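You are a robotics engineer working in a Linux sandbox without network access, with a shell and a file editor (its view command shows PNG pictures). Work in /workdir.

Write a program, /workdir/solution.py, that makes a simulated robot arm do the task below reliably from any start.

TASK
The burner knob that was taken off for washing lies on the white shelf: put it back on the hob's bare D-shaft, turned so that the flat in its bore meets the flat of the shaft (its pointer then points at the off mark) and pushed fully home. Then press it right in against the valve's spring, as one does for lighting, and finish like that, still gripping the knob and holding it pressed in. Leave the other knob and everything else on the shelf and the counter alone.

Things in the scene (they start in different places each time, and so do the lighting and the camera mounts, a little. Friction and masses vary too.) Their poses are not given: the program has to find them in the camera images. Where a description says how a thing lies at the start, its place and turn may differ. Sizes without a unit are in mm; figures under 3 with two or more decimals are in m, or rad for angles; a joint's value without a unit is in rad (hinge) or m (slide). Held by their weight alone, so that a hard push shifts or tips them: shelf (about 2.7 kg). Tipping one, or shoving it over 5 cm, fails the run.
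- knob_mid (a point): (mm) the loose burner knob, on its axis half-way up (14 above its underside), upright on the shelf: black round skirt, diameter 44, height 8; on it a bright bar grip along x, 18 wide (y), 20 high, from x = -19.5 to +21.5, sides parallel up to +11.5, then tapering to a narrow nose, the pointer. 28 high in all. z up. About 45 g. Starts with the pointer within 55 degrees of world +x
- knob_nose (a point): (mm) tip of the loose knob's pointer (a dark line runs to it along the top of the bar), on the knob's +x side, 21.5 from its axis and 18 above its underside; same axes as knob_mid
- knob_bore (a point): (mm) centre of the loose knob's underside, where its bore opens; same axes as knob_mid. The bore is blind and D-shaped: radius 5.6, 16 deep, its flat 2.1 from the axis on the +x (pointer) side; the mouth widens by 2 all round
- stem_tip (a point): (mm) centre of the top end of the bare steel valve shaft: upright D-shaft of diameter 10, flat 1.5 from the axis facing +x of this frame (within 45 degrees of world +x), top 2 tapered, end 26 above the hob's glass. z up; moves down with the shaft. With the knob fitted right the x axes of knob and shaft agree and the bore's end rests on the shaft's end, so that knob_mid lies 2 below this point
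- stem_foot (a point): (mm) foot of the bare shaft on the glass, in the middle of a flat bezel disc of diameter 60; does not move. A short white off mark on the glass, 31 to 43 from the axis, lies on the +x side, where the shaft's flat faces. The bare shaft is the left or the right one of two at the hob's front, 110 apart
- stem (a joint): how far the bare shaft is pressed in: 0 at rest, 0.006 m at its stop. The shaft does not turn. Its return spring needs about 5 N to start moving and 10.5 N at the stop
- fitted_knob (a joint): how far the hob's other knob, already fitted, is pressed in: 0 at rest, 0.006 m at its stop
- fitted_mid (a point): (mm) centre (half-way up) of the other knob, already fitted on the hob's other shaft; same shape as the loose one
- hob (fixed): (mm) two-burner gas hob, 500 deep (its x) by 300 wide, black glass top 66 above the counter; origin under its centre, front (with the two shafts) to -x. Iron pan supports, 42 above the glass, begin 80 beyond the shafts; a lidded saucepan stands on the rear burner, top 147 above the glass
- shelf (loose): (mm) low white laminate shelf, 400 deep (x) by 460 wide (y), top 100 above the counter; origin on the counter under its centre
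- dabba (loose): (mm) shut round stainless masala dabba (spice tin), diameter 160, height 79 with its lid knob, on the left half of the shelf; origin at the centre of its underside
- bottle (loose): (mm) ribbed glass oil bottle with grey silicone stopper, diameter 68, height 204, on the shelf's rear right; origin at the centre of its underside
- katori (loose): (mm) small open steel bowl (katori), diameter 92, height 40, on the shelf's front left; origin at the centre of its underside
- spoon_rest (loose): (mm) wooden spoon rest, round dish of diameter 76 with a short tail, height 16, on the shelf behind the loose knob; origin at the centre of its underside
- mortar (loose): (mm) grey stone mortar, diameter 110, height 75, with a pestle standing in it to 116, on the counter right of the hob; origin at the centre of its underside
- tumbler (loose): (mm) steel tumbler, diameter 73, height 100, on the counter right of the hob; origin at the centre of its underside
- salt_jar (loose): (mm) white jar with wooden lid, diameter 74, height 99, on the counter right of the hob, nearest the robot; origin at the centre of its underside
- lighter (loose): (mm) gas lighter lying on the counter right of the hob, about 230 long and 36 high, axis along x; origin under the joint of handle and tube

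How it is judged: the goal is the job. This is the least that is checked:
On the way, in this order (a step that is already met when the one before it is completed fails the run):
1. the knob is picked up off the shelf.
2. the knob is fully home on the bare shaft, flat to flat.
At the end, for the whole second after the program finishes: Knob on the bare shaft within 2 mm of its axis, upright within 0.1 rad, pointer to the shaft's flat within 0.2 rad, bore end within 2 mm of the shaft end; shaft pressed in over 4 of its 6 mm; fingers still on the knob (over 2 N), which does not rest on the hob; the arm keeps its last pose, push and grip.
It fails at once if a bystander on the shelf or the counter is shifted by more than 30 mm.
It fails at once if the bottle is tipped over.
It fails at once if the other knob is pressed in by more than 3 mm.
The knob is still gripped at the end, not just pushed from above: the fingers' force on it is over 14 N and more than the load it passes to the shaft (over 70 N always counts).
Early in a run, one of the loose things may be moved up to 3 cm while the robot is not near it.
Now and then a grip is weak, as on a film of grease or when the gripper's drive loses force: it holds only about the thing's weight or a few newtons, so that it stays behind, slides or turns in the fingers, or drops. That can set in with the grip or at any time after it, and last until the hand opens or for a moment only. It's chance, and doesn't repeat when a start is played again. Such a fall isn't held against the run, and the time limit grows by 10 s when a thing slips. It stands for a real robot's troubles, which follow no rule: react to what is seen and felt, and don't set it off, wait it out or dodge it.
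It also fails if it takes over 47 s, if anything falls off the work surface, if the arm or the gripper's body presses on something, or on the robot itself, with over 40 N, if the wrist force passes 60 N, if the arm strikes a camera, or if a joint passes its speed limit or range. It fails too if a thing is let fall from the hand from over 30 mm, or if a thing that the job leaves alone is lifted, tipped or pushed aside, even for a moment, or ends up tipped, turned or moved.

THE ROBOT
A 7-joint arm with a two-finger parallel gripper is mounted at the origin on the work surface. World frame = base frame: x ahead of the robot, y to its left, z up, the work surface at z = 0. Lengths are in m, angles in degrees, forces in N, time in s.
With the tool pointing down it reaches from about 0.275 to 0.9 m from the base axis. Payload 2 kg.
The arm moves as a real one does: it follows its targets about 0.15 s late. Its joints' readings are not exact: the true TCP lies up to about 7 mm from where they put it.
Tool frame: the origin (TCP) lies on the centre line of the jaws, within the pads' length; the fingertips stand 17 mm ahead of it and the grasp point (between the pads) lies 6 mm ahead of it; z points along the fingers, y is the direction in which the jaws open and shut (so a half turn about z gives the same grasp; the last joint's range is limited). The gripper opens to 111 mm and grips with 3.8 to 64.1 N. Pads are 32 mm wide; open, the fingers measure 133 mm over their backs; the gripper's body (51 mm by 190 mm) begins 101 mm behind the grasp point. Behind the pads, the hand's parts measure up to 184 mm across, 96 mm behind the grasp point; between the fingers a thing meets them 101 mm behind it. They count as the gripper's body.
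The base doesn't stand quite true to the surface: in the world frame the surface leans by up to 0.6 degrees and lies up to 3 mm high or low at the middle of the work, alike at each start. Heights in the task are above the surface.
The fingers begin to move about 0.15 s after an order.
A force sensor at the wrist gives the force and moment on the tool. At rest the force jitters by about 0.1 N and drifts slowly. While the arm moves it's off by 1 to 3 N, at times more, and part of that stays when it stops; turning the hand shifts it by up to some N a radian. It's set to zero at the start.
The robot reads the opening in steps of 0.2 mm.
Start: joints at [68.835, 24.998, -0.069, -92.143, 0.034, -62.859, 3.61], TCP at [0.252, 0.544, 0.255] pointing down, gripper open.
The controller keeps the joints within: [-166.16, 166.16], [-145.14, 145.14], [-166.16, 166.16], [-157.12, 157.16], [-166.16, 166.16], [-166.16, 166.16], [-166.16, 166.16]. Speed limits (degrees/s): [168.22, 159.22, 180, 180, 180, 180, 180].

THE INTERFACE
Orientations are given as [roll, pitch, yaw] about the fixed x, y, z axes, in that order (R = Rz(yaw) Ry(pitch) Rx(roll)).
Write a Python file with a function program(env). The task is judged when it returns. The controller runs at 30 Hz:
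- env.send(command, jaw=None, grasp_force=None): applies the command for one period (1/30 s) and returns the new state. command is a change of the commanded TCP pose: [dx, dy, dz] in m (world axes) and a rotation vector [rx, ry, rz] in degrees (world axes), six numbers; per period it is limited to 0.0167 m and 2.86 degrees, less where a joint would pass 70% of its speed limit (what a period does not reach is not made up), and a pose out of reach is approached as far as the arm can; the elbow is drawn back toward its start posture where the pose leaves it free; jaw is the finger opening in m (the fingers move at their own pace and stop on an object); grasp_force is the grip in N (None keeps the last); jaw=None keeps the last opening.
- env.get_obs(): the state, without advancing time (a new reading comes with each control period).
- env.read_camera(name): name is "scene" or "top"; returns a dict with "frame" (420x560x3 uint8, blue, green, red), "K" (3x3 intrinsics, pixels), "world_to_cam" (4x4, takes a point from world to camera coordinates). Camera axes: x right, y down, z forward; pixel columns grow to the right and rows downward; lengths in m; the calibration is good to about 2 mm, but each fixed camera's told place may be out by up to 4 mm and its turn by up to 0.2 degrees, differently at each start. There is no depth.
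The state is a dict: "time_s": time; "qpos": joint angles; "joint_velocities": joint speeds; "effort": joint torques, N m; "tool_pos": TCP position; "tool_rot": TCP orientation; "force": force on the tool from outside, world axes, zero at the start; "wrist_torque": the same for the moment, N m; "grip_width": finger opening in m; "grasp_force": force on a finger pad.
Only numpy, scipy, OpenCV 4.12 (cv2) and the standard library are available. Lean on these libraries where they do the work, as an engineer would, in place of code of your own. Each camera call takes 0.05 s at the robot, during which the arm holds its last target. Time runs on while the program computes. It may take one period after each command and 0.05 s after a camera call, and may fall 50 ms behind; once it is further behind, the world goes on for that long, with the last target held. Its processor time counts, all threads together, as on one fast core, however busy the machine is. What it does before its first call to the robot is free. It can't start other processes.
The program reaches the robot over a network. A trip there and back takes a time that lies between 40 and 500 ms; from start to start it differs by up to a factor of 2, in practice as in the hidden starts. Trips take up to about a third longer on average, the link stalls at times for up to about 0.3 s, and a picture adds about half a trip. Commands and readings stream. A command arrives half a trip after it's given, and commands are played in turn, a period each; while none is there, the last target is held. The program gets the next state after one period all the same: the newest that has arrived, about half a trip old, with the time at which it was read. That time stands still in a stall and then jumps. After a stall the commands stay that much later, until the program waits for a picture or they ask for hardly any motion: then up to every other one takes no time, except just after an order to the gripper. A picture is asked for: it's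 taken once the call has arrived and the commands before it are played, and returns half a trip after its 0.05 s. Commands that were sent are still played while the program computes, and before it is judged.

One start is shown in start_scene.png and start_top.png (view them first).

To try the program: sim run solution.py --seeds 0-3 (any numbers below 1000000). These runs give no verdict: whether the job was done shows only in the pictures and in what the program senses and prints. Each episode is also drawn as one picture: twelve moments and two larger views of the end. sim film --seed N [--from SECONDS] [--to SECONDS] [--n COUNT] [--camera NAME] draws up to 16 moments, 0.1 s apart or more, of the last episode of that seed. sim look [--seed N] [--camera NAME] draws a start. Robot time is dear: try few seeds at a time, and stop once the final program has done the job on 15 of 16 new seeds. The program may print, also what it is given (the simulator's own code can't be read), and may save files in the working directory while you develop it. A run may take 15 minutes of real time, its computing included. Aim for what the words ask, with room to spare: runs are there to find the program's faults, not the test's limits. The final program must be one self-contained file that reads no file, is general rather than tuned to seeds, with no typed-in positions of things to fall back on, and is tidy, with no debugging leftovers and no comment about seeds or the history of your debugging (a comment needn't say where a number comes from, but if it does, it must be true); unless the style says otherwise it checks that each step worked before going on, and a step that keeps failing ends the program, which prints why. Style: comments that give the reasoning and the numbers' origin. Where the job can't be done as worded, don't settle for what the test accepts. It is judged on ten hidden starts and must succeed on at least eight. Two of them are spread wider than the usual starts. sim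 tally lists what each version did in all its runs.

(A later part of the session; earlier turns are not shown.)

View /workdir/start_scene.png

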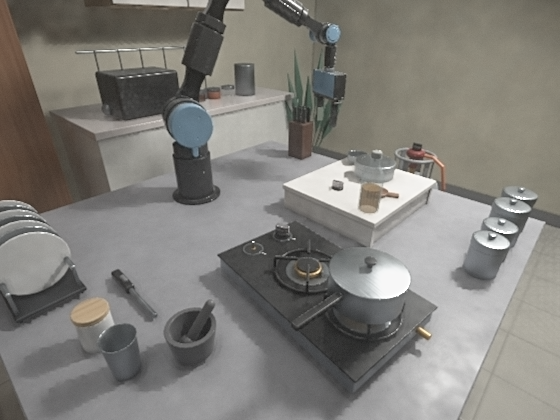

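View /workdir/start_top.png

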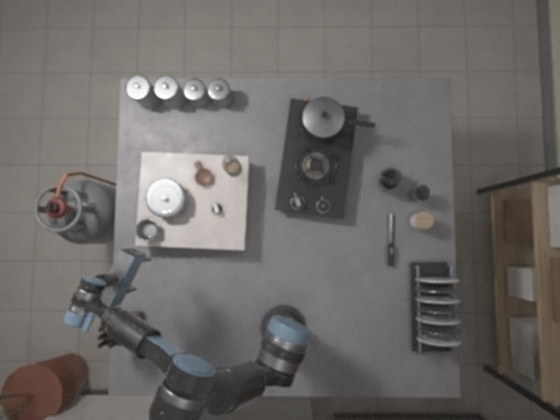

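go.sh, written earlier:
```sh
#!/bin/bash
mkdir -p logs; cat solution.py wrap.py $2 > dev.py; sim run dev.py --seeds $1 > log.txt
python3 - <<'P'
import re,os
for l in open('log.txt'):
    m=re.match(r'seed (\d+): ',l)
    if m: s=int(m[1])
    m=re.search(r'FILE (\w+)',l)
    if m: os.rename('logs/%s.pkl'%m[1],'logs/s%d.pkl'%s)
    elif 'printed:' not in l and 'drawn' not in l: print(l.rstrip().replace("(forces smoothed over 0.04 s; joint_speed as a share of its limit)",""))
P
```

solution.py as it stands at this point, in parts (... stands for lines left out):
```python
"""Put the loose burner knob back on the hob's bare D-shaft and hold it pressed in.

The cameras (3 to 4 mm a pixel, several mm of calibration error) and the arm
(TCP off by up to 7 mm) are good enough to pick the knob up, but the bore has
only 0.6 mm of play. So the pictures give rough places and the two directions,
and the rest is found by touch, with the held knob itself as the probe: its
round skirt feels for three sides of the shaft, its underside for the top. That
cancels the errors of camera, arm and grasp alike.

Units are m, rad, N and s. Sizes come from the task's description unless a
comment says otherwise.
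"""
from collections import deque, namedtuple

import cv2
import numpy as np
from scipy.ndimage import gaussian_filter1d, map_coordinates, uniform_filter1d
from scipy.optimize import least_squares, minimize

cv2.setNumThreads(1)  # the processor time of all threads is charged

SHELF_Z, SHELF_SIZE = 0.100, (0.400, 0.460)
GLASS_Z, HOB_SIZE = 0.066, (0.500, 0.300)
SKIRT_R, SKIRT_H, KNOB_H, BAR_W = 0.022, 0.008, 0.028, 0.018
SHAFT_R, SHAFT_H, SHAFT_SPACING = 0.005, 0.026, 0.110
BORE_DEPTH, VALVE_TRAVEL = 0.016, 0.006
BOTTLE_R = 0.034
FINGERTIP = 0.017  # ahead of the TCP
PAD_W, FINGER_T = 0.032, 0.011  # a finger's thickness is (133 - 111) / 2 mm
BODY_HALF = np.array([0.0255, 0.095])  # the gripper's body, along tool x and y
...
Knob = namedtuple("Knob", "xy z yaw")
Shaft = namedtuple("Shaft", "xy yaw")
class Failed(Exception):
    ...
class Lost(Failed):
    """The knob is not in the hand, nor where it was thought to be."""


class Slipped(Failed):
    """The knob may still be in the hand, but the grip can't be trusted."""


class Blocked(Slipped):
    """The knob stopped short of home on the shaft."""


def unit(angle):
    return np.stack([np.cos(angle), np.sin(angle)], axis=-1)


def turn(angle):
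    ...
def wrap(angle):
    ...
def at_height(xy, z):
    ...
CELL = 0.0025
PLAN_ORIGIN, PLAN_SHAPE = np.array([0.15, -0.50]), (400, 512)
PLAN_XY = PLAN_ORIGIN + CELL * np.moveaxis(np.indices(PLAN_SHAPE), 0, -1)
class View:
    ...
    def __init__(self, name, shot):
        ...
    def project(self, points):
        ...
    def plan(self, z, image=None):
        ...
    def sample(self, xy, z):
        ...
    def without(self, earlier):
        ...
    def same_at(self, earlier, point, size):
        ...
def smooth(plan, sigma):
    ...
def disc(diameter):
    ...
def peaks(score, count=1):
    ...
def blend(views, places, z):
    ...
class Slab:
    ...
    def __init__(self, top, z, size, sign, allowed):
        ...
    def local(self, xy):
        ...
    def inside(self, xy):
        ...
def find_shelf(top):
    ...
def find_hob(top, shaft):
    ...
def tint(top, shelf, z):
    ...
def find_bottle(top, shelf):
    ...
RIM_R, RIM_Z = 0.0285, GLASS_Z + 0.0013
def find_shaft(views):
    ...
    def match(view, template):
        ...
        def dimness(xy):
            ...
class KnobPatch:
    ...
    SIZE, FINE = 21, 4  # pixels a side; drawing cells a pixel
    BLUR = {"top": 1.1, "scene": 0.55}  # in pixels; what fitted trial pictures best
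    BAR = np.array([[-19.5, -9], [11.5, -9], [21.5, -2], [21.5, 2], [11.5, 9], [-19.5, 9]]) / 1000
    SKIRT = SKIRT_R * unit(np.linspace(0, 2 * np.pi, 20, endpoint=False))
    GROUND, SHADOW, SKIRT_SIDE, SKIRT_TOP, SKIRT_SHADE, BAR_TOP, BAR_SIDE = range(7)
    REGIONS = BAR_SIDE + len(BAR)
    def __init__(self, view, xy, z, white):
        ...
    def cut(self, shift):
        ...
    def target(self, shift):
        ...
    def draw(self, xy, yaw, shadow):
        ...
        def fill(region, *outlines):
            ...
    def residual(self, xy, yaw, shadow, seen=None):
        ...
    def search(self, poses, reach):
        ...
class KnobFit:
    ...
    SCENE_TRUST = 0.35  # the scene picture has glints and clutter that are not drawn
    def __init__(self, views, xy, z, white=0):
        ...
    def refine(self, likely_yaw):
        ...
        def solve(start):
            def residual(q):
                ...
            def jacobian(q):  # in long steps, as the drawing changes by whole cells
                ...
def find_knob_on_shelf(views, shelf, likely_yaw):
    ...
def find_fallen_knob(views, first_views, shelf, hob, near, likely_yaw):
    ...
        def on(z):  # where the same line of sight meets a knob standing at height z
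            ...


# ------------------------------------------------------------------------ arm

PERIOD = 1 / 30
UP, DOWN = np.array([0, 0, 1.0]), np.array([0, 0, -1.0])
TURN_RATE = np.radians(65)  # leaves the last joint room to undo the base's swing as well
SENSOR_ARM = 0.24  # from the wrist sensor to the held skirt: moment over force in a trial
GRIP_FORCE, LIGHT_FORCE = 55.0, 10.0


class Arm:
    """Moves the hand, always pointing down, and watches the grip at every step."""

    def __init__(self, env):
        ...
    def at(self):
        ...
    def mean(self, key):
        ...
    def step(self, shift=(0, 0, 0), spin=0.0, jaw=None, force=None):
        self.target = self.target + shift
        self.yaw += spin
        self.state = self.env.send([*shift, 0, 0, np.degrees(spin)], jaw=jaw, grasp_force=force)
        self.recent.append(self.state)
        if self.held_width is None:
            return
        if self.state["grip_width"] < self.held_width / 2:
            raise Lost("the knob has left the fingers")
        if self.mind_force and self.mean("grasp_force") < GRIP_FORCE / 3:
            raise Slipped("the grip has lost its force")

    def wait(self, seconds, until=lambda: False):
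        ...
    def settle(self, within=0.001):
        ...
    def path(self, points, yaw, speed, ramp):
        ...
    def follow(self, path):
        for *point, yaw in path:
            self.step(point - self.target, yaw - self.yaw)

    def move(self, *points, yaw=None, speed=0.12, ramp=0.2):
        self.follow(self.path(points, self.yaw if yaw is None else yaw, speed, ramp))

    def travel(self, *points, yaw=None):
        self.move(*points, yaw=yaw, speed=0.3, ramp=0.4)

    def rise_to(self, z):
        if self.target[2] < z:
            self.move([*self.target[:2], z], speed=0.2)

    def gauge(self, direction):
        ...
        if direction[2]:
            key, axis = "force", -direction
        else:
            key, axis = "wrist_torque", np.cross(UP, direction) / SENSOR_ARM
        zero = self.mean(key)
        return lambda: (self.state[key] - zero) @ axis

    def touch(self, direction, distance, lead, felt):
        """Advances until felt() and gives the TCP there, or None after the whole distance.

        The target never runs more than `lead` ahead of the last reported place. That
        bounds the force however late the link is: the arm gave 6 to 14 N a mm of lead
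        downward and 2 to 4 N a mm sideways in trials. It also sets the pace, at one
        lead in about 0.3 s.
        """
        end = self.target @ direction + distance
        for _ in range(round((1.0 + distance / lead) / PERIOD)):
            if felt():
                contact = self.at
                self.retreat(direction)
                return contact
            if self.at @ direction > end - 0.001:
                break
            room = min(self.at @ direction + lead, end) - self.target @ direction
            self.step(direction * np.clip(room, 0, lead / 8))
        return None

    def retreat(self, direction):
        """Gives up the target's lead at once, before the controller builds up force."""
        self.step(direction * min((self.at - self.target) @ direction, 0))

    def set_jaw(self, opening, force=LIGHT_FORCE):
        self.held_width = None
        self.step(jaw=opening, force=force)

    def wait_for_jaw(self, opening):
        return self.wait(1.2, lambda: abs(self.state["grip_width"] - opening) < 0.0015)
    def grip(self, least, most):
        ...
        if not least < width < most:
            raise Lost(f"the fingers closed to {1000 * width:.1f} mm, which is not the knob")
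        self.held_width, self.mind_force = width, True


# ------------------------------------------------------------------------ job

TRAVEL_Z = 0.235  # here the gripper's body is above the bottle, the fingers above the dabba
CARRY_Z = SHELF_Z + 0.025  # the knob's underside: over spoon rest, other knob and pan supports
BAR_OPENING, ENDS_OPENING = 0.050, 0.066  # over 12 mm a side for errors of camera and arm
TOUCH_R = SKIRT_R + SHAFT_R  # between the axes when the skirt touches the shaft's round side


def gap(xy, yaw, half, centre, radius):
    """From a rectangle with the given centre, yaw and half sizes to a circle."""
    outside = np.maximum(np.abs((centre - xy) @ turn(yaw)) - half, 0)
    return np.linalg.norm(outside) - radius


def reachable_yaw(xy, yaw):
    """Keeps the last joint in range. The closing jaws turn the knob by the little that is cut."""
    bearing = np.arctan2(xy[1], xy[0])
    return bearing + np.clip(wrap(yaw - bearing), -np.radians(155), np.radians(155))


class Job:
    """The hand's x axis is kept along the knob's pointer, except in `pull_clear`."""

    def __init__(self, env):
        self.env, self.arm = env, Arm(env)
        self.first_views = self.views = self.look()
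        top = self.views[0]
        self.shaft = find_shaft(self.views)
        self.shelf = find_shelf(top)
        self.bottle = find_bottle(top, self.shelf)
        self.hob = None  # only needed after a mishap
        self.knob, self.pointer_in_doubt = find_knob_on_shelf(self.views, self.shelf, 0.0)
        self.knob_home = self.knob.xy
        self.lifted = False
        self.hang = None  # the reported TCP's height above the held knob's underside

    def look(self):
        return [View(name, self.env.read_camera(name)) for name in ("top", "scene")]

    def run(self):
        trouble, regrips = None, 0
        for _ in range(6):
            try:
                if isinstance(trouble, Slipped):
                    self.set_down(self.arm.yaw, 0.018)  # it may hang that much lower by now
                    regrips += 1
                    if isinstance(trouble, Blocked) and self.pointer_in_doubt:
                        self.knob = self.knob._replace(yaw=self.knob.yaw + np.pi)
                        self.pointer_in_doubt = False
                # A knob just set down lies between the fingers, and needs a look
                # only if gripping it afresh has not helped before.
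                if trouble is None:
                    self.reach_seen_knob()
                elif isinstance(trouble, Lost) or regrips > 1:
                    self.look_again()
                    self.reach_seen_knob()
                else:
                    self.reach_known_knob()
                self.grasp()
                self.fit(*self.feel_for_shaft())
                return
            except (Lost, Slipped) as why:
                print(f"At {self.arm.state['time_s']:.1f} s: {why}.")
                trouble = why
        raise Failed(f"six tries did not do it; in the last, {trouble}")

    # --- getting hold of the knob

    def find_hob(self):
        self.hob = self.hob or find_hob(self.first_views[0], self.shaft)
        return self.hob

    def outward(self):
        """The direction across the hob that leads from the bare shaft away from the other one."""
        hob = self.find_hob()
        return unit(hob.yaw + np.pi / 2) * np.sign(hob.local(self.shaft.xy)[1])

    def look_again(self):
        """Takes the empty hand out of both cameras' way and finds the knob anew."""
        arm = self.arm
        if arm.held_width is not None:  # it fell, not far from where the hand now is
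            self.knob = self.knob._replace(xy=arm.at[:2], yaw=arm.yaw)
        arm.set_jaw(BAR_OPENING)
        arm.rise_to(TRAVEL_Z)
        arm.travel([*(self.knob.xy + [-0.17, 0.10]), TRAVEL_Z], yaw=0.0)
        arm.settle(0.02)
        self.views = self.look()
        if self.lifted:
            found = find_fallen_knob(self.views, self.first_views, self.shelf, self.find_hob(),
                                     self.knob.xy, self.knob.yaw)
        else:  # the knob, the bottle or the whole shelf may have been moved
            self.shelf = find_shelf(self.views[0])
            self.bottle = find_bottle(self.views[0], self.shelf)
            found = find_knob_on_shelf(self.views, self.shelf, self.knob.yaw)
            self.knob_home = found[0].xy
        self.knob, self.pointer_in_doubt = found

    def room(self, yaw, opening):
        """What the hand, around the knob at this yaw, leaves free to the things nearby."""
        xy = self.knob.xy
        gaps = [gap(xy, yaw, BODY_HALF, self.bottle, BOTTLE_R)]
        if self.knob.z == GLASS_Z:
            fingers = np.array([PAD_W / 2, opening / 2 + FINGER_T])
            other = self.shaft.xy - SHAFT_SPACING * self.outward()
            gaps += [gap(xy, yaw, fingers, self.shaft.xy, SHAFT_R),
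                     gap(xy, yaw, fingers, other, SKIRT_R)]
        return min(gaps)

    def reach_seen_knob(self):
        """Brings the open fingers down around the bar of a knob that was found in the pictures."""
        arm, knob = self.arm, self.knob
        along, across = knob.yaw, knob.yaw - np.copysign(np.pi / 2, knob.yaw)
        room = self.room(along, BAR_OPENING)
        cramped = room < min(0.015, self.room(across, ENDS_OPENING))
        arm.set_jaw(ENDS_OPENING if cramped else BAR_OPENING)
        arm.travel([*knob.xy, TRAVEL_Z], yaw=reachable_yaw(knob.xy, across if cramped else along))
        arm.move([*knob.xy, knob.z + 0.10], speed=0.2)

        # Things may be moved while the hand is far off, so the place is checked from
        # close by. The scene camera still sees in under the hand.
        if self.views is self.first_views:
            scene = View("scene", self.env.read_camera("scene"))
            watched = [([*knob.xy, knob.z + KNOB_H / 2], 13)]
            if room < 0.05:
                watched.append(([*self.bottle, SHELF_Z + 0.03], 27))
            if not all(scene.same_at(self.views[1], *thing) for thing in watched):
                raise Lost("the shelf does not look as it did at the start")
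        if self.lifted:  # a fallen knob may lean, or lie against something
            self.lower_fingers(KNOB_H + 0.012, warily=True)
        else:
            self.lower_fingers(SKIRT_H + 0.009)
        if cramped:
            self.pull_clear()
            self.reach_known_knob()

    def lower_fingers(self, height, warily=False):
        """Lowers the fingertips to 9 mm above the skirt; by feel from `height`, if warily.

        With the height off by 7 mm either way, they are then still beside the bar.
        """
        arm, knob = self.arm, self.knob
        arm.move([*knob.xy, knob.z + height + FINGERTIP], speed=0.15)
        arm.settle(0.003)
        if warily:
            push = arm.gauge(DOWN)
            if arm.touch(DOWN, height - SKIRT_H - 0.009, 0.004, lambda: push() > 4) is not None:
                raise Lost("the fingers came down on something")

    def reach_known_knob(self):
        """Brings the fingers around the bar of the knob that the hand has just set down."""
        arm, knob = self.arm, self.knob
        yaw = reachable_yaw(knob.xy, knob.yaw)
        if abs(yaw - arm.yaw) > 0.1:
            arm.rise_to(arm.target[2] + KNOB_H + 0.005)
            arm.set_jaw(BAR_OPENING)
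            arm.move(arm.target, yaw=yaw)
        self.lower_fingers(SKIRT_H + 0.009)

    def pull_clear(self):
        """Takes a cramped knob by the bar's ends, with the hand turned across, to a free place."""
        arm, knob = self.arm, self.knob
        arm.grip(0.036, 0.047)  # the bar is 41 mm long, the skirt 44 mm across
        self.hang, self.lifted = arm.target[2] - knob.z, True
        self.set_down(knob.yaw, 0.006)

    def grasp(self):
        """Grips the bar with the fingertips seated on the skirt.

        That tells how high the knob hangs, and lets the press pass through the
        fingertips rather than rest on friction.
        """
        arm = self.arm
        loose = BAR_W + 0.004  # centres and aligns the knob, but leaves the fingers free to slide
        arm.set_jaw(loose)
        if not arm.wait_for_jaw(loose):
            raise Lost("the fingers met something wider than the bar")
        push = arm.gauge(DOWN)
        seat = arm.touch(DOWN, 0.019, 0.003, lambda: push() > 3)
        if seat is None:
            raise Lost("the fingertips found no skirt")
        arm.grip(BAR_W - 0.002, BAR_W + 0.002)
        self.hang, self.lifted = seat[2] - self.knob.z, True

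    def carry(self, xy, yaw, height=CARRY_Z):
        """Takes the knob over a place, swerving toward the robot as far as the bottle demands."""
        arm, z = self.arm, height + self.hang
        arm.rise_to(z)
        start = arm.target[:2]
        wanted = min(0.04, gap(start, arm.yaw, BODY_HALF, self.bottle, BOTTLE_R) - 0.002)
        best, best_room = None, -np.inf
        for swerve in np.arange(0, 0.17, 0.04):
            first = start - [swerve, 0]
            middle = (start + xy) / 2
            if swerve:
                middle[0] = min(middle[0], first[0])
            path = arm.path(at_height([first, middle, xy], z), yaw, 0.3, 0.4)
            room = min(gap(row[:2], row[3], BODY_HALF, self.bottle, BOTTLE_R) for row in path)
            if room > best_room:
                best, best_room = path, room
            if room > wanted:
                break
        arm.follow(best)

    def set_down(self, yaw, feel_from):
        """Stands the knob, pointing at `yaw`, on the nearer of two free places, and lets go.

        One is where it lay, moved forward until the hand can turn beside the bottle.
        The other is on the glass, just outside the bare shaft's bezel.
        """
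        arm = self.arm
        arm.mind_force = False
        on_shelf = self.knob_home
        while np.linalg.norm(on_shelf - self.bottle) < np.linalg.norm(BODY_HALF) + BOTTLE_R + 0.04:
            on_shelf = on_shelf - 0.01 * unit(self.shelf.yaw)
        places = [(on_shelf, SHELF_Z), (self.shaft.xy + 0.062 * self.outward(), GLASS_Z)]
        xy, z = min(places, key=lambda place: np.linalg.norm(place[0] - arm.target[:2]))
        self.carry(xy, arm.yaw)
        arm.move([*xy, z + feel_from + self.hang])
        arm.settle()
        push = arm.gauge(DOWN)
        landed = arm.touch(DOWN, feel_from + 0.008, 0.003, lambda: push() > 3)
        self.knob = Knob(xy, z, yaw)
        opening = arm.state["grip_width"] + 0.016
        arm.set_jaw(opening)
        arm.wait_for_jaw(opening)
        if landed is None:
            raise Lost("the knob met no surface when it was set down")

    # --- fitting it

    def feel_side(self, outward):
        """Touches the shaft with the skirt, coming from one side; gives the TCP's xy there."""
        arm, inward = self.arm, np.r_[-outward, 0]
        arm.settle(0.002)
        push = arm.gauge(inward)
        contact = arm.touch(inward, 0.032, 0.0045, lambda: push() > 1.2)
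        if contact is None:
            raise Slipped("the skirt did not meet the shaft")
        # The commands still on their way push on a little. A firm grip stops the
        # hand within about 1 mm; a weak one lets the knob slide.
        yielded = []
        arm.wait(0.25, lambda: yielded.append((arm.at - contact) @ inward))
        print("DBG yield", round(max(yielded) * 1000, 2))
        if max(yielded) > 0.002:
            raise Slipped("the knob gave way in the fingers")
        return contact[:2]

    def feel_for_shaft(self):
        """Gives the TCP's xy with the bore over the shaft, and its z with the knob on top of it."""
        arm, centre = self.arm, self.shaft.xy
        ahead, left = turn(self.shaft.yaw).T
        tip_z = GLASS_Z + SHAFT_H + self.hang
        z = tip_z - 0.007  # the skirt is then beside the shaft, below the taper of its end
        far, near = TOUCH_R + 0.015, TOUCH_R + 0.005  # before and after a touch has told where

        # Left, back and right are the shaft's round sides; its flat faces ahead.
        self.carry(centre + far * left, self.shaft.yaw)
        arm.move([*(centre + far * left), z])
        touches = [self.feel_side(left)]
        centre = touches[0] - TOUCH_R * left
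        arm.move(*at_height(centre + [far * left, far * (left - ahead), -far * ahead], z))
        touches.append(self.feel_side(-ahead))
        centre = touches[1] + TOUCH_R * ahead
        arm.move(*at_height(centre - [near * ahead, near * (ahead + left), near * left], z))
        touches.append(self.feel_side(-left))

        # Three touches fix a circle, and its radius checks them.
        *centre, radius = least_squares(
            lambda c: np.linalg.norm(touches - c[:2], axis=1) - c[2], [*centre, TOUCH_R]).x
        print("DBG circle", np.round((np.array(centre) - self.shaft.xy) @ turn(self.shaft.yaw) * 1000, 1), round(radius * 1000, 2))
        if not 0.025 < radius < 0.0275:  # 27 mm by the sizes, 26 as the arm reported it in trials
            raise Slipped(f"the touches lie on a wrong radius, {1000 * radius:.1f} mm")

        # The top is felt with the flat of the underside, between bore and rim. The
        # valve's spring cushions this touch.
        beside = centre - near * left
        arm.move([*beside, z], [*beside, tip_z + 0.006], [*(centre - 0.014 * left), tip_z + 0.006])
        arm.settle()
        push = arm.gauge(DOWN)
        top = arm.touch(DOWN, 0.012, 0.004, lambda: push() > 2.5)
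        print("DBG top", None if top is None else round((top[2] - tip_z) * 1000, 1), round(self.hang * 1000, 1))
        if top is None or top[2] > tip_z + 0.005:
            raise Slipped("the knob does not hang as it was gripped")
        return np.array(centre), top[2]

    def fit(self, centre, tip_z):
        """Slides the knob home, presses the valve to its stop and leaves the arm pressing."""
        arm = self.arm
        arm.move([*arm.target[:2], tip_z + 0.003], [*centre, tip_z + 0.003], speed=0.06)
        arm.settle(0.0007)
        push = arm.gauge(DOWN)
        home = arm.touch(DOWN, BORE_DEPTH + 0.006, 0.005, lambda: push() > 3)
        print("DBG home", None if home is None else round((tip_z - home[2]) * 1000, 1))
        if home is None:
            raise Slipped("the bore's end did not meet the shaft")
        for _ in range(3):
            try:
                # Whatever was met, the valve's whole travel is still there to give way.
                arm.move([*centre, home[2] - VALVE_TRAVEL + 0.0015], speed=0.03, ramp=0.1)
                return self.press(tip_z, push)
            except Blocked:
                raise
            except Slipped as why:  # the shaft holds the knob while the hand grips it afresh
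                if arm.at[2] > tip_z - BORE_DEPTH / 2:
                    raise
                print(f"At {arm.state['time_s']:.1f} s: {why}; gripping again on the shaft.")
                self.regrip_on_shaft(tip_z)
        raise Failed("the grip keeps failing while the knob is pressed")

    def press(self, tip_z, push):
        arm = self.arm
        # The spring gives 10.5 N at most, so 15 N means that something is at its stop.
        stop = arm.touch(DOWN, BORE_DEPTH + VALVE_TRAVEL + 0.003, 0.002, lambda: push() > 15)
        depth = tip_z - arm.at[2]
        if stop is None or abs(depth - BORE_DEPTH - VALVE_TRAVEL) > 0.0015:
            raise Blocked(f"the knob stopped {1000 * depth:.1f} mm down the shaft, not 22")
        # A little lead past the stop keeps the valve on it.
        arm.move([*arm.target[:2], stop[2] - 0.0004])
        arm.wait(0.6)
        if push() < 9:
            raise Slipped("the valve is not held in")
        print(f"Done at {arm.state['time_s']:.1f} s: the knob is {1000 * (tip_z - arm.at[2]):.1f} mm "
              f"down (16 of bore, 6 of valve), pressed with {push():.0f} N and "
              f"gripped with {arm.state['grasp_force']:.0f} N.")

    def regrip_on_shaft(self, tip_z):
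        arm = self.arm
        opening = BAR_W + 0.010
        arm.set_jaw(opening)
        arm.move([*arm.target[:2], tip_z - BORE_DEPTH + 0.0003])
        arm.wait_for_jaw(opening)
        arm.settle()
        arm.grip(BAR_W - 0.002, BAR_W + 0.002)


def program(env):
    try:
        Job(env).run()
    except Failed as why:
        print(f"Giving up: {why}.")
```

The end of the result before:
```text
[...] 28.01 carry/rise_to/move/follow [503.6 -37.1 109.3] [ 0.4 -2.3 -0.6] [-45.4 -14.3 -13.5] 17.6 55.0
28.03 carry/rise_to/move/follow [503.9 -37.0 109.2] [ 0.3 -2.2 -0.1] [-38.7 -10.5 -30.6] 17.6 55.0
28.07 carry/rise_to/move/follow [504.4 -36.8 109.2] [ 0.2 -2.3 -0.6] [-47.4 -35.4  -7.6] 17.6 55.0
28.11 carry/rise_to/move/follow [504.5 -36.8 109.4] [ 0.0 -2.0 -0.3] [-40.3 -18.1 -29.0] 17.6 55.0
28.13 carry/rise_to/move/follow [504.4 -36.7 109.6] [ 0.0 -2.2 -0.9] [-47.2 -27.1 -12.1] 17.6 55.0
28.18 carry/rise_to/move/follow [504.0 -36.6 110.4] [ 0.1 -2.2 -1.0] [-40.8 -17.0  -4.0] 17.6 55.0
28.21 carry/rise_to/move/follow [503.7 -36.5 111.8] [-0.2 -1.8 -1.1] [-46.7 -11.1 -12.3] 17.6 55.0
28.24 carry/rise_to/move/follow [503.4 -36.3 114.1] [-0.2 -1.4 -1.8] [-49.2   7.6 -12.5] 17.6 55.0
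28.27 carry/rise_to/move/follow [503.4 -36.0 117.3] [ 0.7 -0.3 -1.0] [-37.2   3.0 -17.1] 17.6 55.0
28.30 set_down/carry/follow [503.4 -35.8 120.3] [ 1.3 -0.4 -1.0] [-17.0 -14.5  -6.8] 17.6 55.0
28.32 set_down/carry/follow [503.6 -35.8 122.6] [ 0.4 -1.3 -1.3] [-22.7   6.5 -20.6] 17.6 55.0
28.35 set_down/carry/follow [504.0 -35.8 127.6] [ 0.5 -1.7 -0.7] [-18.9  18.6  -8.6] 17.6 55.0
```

```bash
cd /workdir; cp solution.py v1.py; python3 - <<'E'
s=open('solution.py').read()
def rep(a,b):
    global s
    assert s.count(a)==1,a
    s=s.replace(a,b)
rep('''round skirt feels for three sides of the shaft, its underside for the top. That
cancels the errors of camera, arm and grasp alike.
''','''round skirt feels for two sides of the shaft. That cancels the errors of camera,
arm and grasp alike.

The grip is watched all along. If it weakens, the knob is stood down and gripped
afresh; if the knob falls, it is looked for and picked up again.
''')
rep('''class Blocked(Slipped):
    """The knob stopped short of home on the shaft."""''','''class Missed(Failed):
    """The knob is in the hand, but did not meet the shaft as it should."""''')
rep('''        if self.mind_force and self.mean("grasp_force") < GRIP_FORCE / 3:
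''','''        # In trials a sound grip read 55 N or more, a failing one under 30.
        if self.mind_force and self.state["grasp_force"] < 0.7 * GRIP_FORCE:
''')
rep('''            self.move([*self.target[:2], z], speed=0.2)''','''            self.move([*self.target[:2], z], speed=0.2, ramp=0.35)''')
a=s.index("    def touch(self"); b=s.index("    def set_jaw")
s=s[:a]+'''    def touch(self, direction, distance, lead, felt, rebound=0.0):
        """Advances until felt() and gives the TCP there, or None after the whole distance.

        The target never runs more than `lead` ahead of the last reported place. That
        bounds the force however late the link is: the arm gave 6 to 14 N a mm of lead
        downward and 2 to 4 N a mm sideways in trials. It also sets the pace, at one
        lead in about 0.3 s. On contact the target goes back at once to `rebound` short
        of it, before the controller builds up force.
        """
        end = self.target @ direction + distance
        for _ in range(round((1.0 + distance / lead) / PERIOD)):
            if felt():
                contact = self.at
                self.step(direction * ((contact - self.target) @ direction - rebound))
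                return contact
            if self.at @ direction > end - 0.001:
                break
            room = min(self.at @ direction + lead, end) - self.target @ direction
            self.step(direction * np.clip(room, 0, lead / 8))
        return None

    def land(self, distance):
        """Comes down gently on something hard; gives the TCP's z there, or None."""
        push = self.gauge(DOWN)
        contact = self.touch(DOWN, distance, 0.003, lambda: push() > 3, rebound=0.0006)
        return None if contact is None else contact[2]

'''+s[b:]
a=s.index("TRAVEL_Z = 0.235")
s=s[:a]+'''TRAVEL_Z = 0.235  # here the gripper's body is above the bottle, the fingers above the dabba
CARRY_Z = SHELF_Z + 0.025  # the knob's underside: over spoon rest, other knob and pan supports
BAR_OPENING, ENDS_OPENING = 0.050, 0.066  # over 12 mm a side for errors of camera and arm
# The fingers close this far above the skirt: beside the bar even if the height is off by 7 mm.
HOVER = 0.008
# Between the axes when the skirt touches the shaft's round side. The sizes give 27 mm;
# touches from three sides, as the arm reported them, gave 25.9 to 26.5 in trials.
TOUCH_R = 0.0261
TRIES = 8


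def gap(xy, yaw, half, centre, radius):
    """From a rectangle with the given centre, yaw and half sizes to a circle."""
    outside = np.maximum(np.abs((centre - xy) @ turn(yaw)) - half, 0)
    return np.linalg.norm(outside) - radius


def reachable_yaw(xy, yaw):
    """Keeps the last joint in range. The closing jaws turn the knob by the little that is cut."""
    bearing = np.arctan2(xy[1], xy[0])
    return bearing + np.clip(wrap(yaw - bearing), -np.radians(155), np.radians(155))


class Job:
    """The hand's x axis is kept along the knob's pointer, except in `pull_clear`."""

    def __init__(self, env):
        self.env, self.arm = env, Arm(env)
        self.first_views = self.views = self.look()
        top = self.views[0]
        self.shaft = find_shaft(self.views)
        self.shelf = find_shelf(top)
        self.bottle = find_bottle(top, self.shelf)
        self.knob, self.pointer_in_doubt = find_knob_on_shelf(self.views, self.shelf, 0.0)
        self.knob_home = self.knob.xy
        self.hang = None  # the reported TCP's height above the knob's underside, once gripped
        self.twist = 0.0  # the held knob's yaw less the hand's

    def look(self):
        return [View(name, self.env.read_camera(name)) for name in ("top", "scene")]

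    def report(self, text):
        print(f"At {self.arm.state['time_s']:.1f} s: {text}.")

    def run(self):
        trouble = None
        for _ in range(TRIES):
            try:
                if trouble is None:
                    self.reach_seen_knob()
                else:
                    self.recover(trouble)
                self.grasp()
                self.fit(self.feel_for_shaft())
                return
            except (Lost, Slipped, Missed) as why:
                self.report(why)
                trouble = why
        raise Failed(f"{TRIES} tries did not do it; in the last, {trouble}")

    def recover(self, trouble):
        """Ends with the knob standing somewhere and the open fingers around its bar."""
        arm = self.arm
        in_place = np.linalg.norm(arm.target[:2] - self.knob.xy) < 0.010
        if isinstance(trouble, Lost):
            if in_place and arm.held_width and not self.twist:  # it stayed behind at the lift
                arm.set_jaw(BAR_OPENING)
                arm.wait_for_jaw(BAR_OPENING)
                self.lower_fingers(feel_from=KNOB_H + 0.003)
            else:
                self.look_again()
                self.reach_seen_knob()
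            return

        if in_place:
            place = arm.target[:2], self.knob.z
        elif np.linalg.norm(arm.target[:2] - self.knob_home) < 0.08:
            place = self.free_place_on_shelf()
        else:
            place = self.free_place_on_hob()
        self.set_down(*place, feel_from=0.013)  # it hung up to 4 mm lower after slips in trials
        if isinstance(trouble, Missed):  # gripping it the same way again would not help
            if self.pointer_in_doubt:
                self.knob = self.knob._replace(yaw=self.knob.yaw + np.pi)
                self.pointer_in_doubt = False
                self.turn_to_bar()
            else:
                self.look_again()
                self.reach_seen_knob()

    # --- where things are

    @cached_property
    def hob(self):
        """Found only when a mishap calls for it."""
        return find_hob(self.first_views[0], self.shaft)

    def outward(self):
        """The direction across the hob that leads from the bare shaft away from the other one."""
        return unit(self.hob.yaw + np.pi / 2) * np.sign(self.hob.local(self.shaft.xy)[1])

    def free_place_on_hob(self):
        """On the glass, with the skirt 1 cm outside the bare shaft's bezel."""
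        return self.shaft.xy + 0.062 * self.outward(), GLASS_Z

    def free_place_on_shelf(self):
        """Where the knob lay, moved to the front until the hand can turn beside the bottle."""
        xy = self.knob_home
        while np.linalg.norm(xy - self.bottle) < np.linalg.norm(BODY_HALF) + BOTTLE_R + 0.04:
            xy = xy - 0.01 * unit(self.shelf.yaw)
        return xy, SHELF_Z

    def room(self, yaw, opening):
        """What the hand, around the knob at this yaw, leaves free to the things nearby."""
        xy = self.knob.xy
        fingers = np.array([PAD_W / 2, opening / 2 + FINGER_T])
        gaps = [gap(xy, yaw, BODY_HALF, self.bottle, BOTTLE_R)]
        if self.knob.z == GLASS_Z:
            other = self.shaft.xy - SHAFT_SPACING * self.outward()
            gaps += [gap(xy, yaw, fingers, self.shaft.xy, SHAFT_R),
                     gap(xy, yaw, fingers, other, SKIRT_R)]
        elif self.knob.z < GLASS_Z:
            corners = xy + fingers * [[1, 1], [1, -1], [-1, 1], [-1, -1]] @ turn(yaw).T
            gaps += [-slab.inside(corners).max() for slab in (self.shelf, self.hob)]
        return min(gaps)

    def look_again(self):
        """Takes the empty hand out of both cameras' way and finds the knob anew."""
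        arm = self.arm
        if arm.held_width:  # it fell, not far from where the hand now is
            self.knob = self.knob._replace(xy=arm.at[:2], yaw=arm.yaw + self.twist)
        arm.set_jaw(BAR_OPENING)
        arm.rise_to(TRAVEL_Z)
        arm.travel([*(self.knob.xy + [-0.17, 0.10]), TRAVEL_Z], yaw=0.0)
        arm.settle(0.02)
        self.views = self.look()
        if self.hang is None:  # not yet gripped: it, the bottle or the shelf may have been moved
            self.shelf = find_shelf(self.views[0])
            self.bottle = find_bottle(self.views[0], self.shelf)
            found = find_knob_on_shelf(self.views, self.shelf, self.knob.yaw)
            self.knob_home = found[0].xy
        else:
            found = find_fallen_knob(self.views, self.first_views, self.shelf, self.hob,
                                     self.knob.xy, self.knob.yaw)
        self.knob, in_doubt = found
        self.pointer_in_doubt |= in_doubt

    # --- handling the knob

    def reach_seen_knob(self):
        """Brings the open fingers down around the bar of a knob that was found in the pictures."""
        arm, knob = self.arm, self.knob
        yaw, opening = knob.yaw, BAR_OPENING
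        across = yaw - np.copysign(np.pi / 2, yaw)
        cramped = self.room(yaw, opening) < min(0.015, self.room(across, ENDS_OPENING))
        if cramped:
            yaw, opening = across, ENDS_OPENING
        room = self.room(yaw, opening)
        arm.set_jaw(opening)
        arm.travel([*knob.xy, TRAVEL_Z], yaw=reachable_yaw(knob.xy, yaw))

        if self.views is self.first_views:
            # Things may be moved while the hand is far off, so their places are checked
            # from close by. The scene camera still sees in under the hand.
            arm.move([*knob.xy, knob.z + 0.10], speed=0.2)
            scene = View("scene", self.env.read_camera("scene"))
            watched = [([*knob.xy, knob.z + KNOB_H / 2], 13)]
            if room < 0.05:
                watched.append(([*self.bottle, SHELF_Z + 0.03], 27))
            if not all(scene.same_at(self.views[1], *thing) for thing in watched):
                raise Lost("the shelf does not look as it did at the start")

        if self.hang is None:
            self.lower_fingers()
        else:  # a fallen knob may lean, or lie so near a wall that a finger lands on it
            wall = SHELF_Z - knob.z if room < 0.008 else 0
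            self.lower_fingers(feel_from=max(KNOB_H, wall) + 0.010)
        if cramped:
            self.pull_clear()
            self.turn_to_bar()

    def lower_fingers(self, feel_from=SKIRT_H + HOVER):
        """Lowers the fingertips to just above the skirt, by feel below the given height."""
        arm, knob = self.arm, self.knob
        arm.move([*knob.xy, knob.z + feel_from + FINGERTIP], speed=0.2, ramp=0.3)
        arm.settle(0.003)
        rest = feel_from - SKIRT_H - HOVER
        if rest > 0.001 and arm.land(rest) is not None:
            raise Lost("the fingers came down on something")

    def turn_to_bar(self):
        """Lifts the open fingers off a knob just set down, and brings them back along its pointer."""
        arm, knob = self.arm, self.knob
        arm.rise_to(knob.z + KNOB_H + 0.015 + FINGERTIP)
        arm.set_jaw(BAR_OPENING)
        arm.move(arm.target, yaw=reachable_yaw(knob.xy, knob.yaw))
        self.lower_fingers()

    def pull_clear(self):
        """Takes a cramped knob by the bar's ends, with the hand turned across, to a free place."""
        arm, knob = self.arm, self.knob
        arm.grip(0.036, 0.047)  # the bar is 41 mm long, the skirt 44 mm across
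        self.hang, self.twist = arm.target[2] - knob.z, wrap(knob.yaw - arm.yaw)
        place = self.free_place_on_shelf() if knob.z == SHELF_Z else self.free_place_on_hob()
        self.set_down(*place, feel_from=0.008)

    def grasp(self):
        """Grips the bar with the fingertips seated on the skirt.

        That tells how high the knob hangs, and lets the press pass through the
        fingertips rather than rest on friction.
        """
        arm = self.arm
        loose = BAR_W + 0.004  # centres and aligns the knob, but leaves the fingers free to slide
        arm.set_jaw(loose)
        if not arm.wait_for_jaw(loose):
            raise Lost("the fingers met something wider than the bar")
        seat_z = arm.land(arm.target[2] - (self.knob.z + SKIRT_H + FINGERTIP) + 0.007)
        if seat_z is None:
            raise Lost("the fingertips found no skirt")
        arm.grip(BAR_W - 0.002, BAR_W + 0.002)
        self.hang, self.twist = seat_z - self.knob.z, 0.0

    def carry(self, xy, yaw):
        """Takes the knob over a place, swerving toward the robot as far as the bottle demands."""
        arm, z = self.arm, CARRY_Z + self.hang
        arm.rise_to(z)
        start = arm.target[:2]
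        wanted = min(0.04, gap(start, arm.yaw, BODY_HALF, self.bottle, BOTTLE_R) - 0.002)
        best, best_room = None, -np.inf
        for swerve in np.arange(0, 0.17, 0.04):
            first = start - [swerve, 0]
            middle = (start + xy) / 2
            if swerve:
                middle[0] = min(middle[0], first[0])
            path = arm.path(at_height([first, middle, xy], z), yaw, *TRAVEL_PACE)
            room = min(gap(row[:2], row[3], BODY_HALF, self.bottle, BOTTLE_R) for row in path)
            if room > best_room:
                best, best_room = path, room
            if room > wanted:
                break
        arm.follow(best)

    def set_down(self, xy, z, feel_from):
        """Stands the knob on a surface at height z and opens the fingers around it."""
        arm = self.arm
        arm.mind_force = False
        if np.linalg.norm(xy - arm.target[:2]) > 0.001:
            self.carry(xy, arm.yaw)
        else:  # should the knob have stayed behind, that must show before the hand comes down
            arm.wait(0.3)
        if arm.target[2] > z + feel_from + self.hang:
            arm.move([*xy, z + feel_from + self.hang])
        arm.settle(0.002)
        landed = arm.land(arm.target[2] - (z + self.hang) + 0.007)
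        self.knob = Knob(xy, z, wrap(arm.yaw + self.twist))
        opening = arm.state["grip_width"] + 0.016
        arm.set_jaw(opening)
        arm.wait_for_jaw(opening)
        if landed is None:
            raise Lost("the knob met no surface when it was set down")

    # --- fitting it

    def feel_side(self, outward):
        """Touches the shaft with the skirt, coming from one side; gives the TCP's xy there."""
        arm, inward = self.arm, np.r_[-outward, 0]
        arm.settle(0.003)
        push = arm.gauge(inward)
        contact = arm.touch(inward, 0.030, 0.0055, lambda: push() > 1.2)
        if contact is None:
            raise Missed("the skirt did not meet the shaft")
        # The commands still on their way push on a little. In trials a firm grip stopped
        # the hand within 0.5 mm; a weak one lets the knob slide or swing.
        if arm.wait(0.25, lambda: (arm.at - contact) @ inward > 0.002):
            raise Slipped("the knob gave way in the fingers")
        return contact[:2]

    def feel_for_shaft(self):
        """Gives the TCP's xy at which the bore is over the shaft.

        The shaft is touched on its left and its back, which are round; the flat faces ahead.
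        """
        arm, centre = self.arm, self.shaft.xy
        ahead, left = turn(self.shaft.yaw).T
        z = GLASS_Z + SHAFT_H + self.hang - 0.008  # the skirt is then below the shaft's taper
        wide = TOUCH_R + 0.015  # twice the largest error of the pictures' place in trials

        self.carry(centre + wide * left, self.shaft.yaw)
        arm.move([*(centre + wide * left), z], speed=0.15)
        first = self.feel_side(left)
        centre = first - TOUCH_R * left
        around = centre + [(TOUCH_R + 0.010) * left, wide * (0.8 * left - ahead), -wide * ahead]
        arm.move(*at_height(around, z), speed=0.15)
        second = self.feel_side(-ahead)

        # The shaft's axis is one touching radius from both.
        centre = least_squares(lambda c: np.linalg.norm([first, second] - c, axis=1) - TOUCH_R,
                               second + TOUCH_R * ahead).x
        print("DBG centre", np.round((centre - self.shaft.xy) @ turn(self.shaft.yaw) * 1000, 1))
        if np.linalg.norm(centre - self.shaft.xy) > 0.020:
            raise Missed("the shaft was not felt where it was seen")
        return centre

    def fit(self, centre):
        """Slides the knob home, presses the valve to its stop and leaves the arm pressing."""
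        arm = self.arm
        tip_z = GLASS_Z + SHAFT_H + self.hang  # the TCP with the knob's underside at the shaft's end
        clear = arm.target[:2] + 0.1 * (arm.target[:2] - centre)
        arm.move([*clear, arm.target[2]], [*clear, tip_z + 0.007], [*centre, tip_z + 0.007],
                 [*centre, tip_z + 0.003], speed=0.08)
        arm.settle(0.001)
        for _ in range(3):
            try:
                return self.press(tip_z)
            except (Lost, Slipped) as why:
                self.report(f"{why}; gripping again on the shaft")
                self.regrip_on_shaft(tip_z)
        raise Failed("the grip keeps failing while the knob is pressed")

    def press(self, tip_z):
        """Goes down from wherever the knob is over or on the shaft, to the valve's stop."""
        arm, (x, y) = self.arm, self.arm.target[:2]
        stop_z = tip_z - BORE_DEPTH - VALVE_TRAVEL
        arm.wait(0.1)
        push = arm.gauge(DOWN)
        # The valve's spring cushions the first contact, so this much can be brisk.
        met = arm.touch(DOWN, arm.target[2] - stop_z, 0.005, lambda: push() > 3)
        if met is None:
            raise Missed("the knob did not meet the shaft")
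        arm.move([x, y, met[2] - VALVE_TRAVEL + 0.002], speed=0.03, ramp=0.1)
        # The spring gives 10.5 N at most, so 14 N means that the valve is at its stop.
        stop = arm.touch(DOWN, arm.target[2] - stop_z + 0.006, 0.002, lambda: push() > 14)
        # The lean of the counter and the arm's errors shifted the stop by under 3 mm in
        # trials. A knob that fails to go on stops 12 mm high or more.
        if stop is None or abs(stop[2] - stop_z) > 0.0045:
            raise Missed(f"the knob stopped {1000 * (tip_z - arm.at[2]):.0f} mm down the shaft, "
                         "not 22")
        arm.move([x, y, stop[2] - 0.0004], ramp=0.1)  # a little lead keeps the valve on its stop
        arm.wait(0.6)
        if push() < 10:
            raise Slipped("the valve is not held in")
        self.report(f"done; the knob slid {1000 * (tip_z - met[2]):.1f} mm onto the shaft, "
                    f"pressed it in {1000 * (met[2] - arm.at[2]):.1f} mm and is held there with "
                    f"{push():.0f} N, gripped with {arm.state['grasp_force']:.0f} N")

    def regrip_on_shaft(self, tip_z):
        """Lets the shaft hold the knob while the fingers open and seat on the skirt again."""
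        arm = self.arm
        home_z, opening = tip_z - BORE_DEPTH, BAR_W + 0.014
        arm.rise_to(home_z + 0.003)
        arm.set_jaw(opening)
        arm.wait_for_jaw(opening)
        arm.settle()
        if arm.land(arm.target[2] - home_z + 0.006) is None:
            self.knob = self.knob._replace(xy=arm.at[:2], yaw=arm.yaw)
            raise Lost("the knob is not on the shaft")
        arm.grip(BAR_W - 0.002, BAR_W + 0.002)
        arm.move(arm.target + 0.001 * UP)  # off the spring, so that the gauge can be zeroed
        arm.wait(0.3)


def program(env):
    try:
        Job(env).run()
    except Failed as why:
        print(f"Giving up: {why}.")
'''
rep("from collections import deque, namedtuple\n","from collections import deque, namedtuple\nfrom functools import cached_property\n")
rep('''        self.move(*points, yaw=yaw, speed=0.3, ramp=0.4)''','''        self.follow(self.path(points, yaw, *TRAVEL_PACE))''')
rep("    def travel(self, *points, yaw=None):","    def travel(self, *points, yaw):")
rep("SENSOR_ARM = 0.24","TRAVEL_PACE = 0.3, 0.4  # speed and ramp time of long moves\nSENSOR_ARM = 0.24")
rep('''        for _ in range(3):
            try:
                return self.press(tip_z)
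            except (Lost, Slipped) as why:
                self.report(f"{why}; gripping again on the shaft")
                self.regrip_on_shaft(tip_z)
''','''        for attempt in range(4):
            if attempt:
                self.regrip_on_shaft(tip_z)
            try:
                return self.press(tip_z)
            except (Lost, Slipped) as why:
                self.report(f"{why}; gripping again on the shaft")
''')
rep('''        arm.grip(BAR_W - 0.002, BAR_W + 0.002)
        arm.move(arm.target + 0.001 * UP)  # off the spring, so that the gauge can be zeroed
        arm.wait(0.3)
''','''        arm.grip(BAR_W - 0.002, BAR_W + 0.002)
''')
rep('''        if arm.land(arm.target[2] - home_z + 0.006) is None:
''','''        if arm.land(arm.target[2] - home_z + 0.006) is None:
''')
rep("        arm.wait(0.1)\n        push","        arm.settle(0.001)\n        push")
rep('''speed=0.08)
        arm.settle(0.001)
''','''speed=0.08)
''')
open('solution.py','w').write(s)
E
./go.sh 16-27
```

```text
seed 16: ran (20.72 s, 1.31 s of it while the program computed)
  peaks : {'wrist_N': 23.82, 'joint_speed': 0.16}
    DBG centre [1.6 5. ]
    At 19.3 s: done; the knob slid 16.3 mm onto the shaft, pressed it in 6.0 mm and is held there with 21 N, gripped with 58 N.
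seed 17: ran (22.04 s, 1.46 s of it while the program computed)
  peaks : {'wrist_N': 23.63, 'joint_speed': 0.45}
    DBG centre [1.1 0.6]
    At 20.6 s: done; the knob slid 17.2 mm onto the shaft, pressed it in 6.0 mm and is held there with 16 N, gripped with 55 N.
seed 18: ran (21.83 s, 0.81 s of it while the program computed)
  peaks : {'wrist_N': 31.63, 'joint_speed': 0.23}
    At 6.6 s: the grip has lost its force.
    DBG centre [2.  0.8]
    At 20.4 s: done; the knob slid 16.9 mm onto the shaft, pressed it in 6.0 mm and is held there with 20 N, gripped with 55 N.
seed 19: ran (21.8 s, 1.57 s of it while the program computed)
  peaks : {'wrist_N': 28.14, 'joint_speed': 0.21}
    DBG centre [1.  2.2]
    At 20.4 s: done; the knob slid 18.4 mm onto the shaft, pressed it in 5.8 mm and is held there with 23 N, gripped with 59 N.
seed 20: ran (21.0 s, 0.68 s of it while the program computed)
  peaks : {'wrist_N': 43.81, 'joint_speed': 0.44}
    DBG centre [9.9 7.9]
    At 19.6 s: done; the knob slid 17.4 mm onto the shaft, pressed it in 6.2 mm and is held there with 20 N, gripped with 58 N.
seed 21: ran (20.89 s, 0.58 s of it while the program computed)
  peaks : {'wrist_N': 36.05, 'joint_speed': 0.18}
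    DBG centre [ 0.1 -0.5]
    At 19.3 s: done; the knob slid 17.3 mm onto the shaft, pressed it in 6.0 mm and is held there with 21 N, gripped with 63 N.
seed 22: ran (24.01 s, 1.39 s of it while the program computed)
  peaks : {'wrist_N': 33.67, 'joint_speed': 0.29}
    DBG centre [6.5 4. ]
    At 22.6 s: done; the knob slid 17.0 mm onto the shaft, pressed it in 6.0 mm and is held there with 20 N, gripped with 59 N.
seed 23: ran (20.23 s, 0.68 s of it while the program computed)
  peaks : {'wrist_N': 32.82, 'joint_speed': 0.41}
    DBG centre [0.  3.4]
    At 18.8 s: done; the knob slid 16.8 mm onto the shaft, pressed it in 6.2 mm and is held there with 17 N, gripped with 55 N.
seed 24: ran (21.01 s, 0.57 s of it while the program computed)
  peaks : {'wrist_N': 37.81, 'joint_speed': 0.2}
    DBG centre [1.1 0.5]
    At 19.6 s: done; the knob slid 17.8 mm onto the shaft, pressed it in 5.9 mm and is held there with 23 N, gripped with 60 N.
seed 25: ran (19.18 s, 0.5 s of it while the program computed)
  peaks : {'wrist_N': 32.09, 'joint_speed': 0.23}
    DBG centre [2.4 3.8]
    At 17.8 s: done; the knob slid 16.7 mm onto the shaft, pressed it in 6.2 mm and is held there with 22 N, gripped with 58 N.
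seed 26: ran (20.64 s, 0.37 s of it while the program computed)
  peaks : {'wrist_N': 21.18, 'joint_speed': 0.25}
    DBG centre [2.2 2.7]
    At 19.2 s: done; the knob slid 17.4 mm onto the shaft, pressed it in 5.8 mm and is held there with 18 N, gripped with 55 N.
seed 27: ran (20.53 s, 0.29 s of it while the program computed)
  peaks : {'wrist_N': 30.52, 'joint_speed': 0.18}
    DBG centre [2.8 4.4]
    At 19.1 s: done; the knob slid 16.9 mm onto the shaft, pressed it in 5.8 mm and is held there with 16 N, gripped with 59 N.
12 run
```

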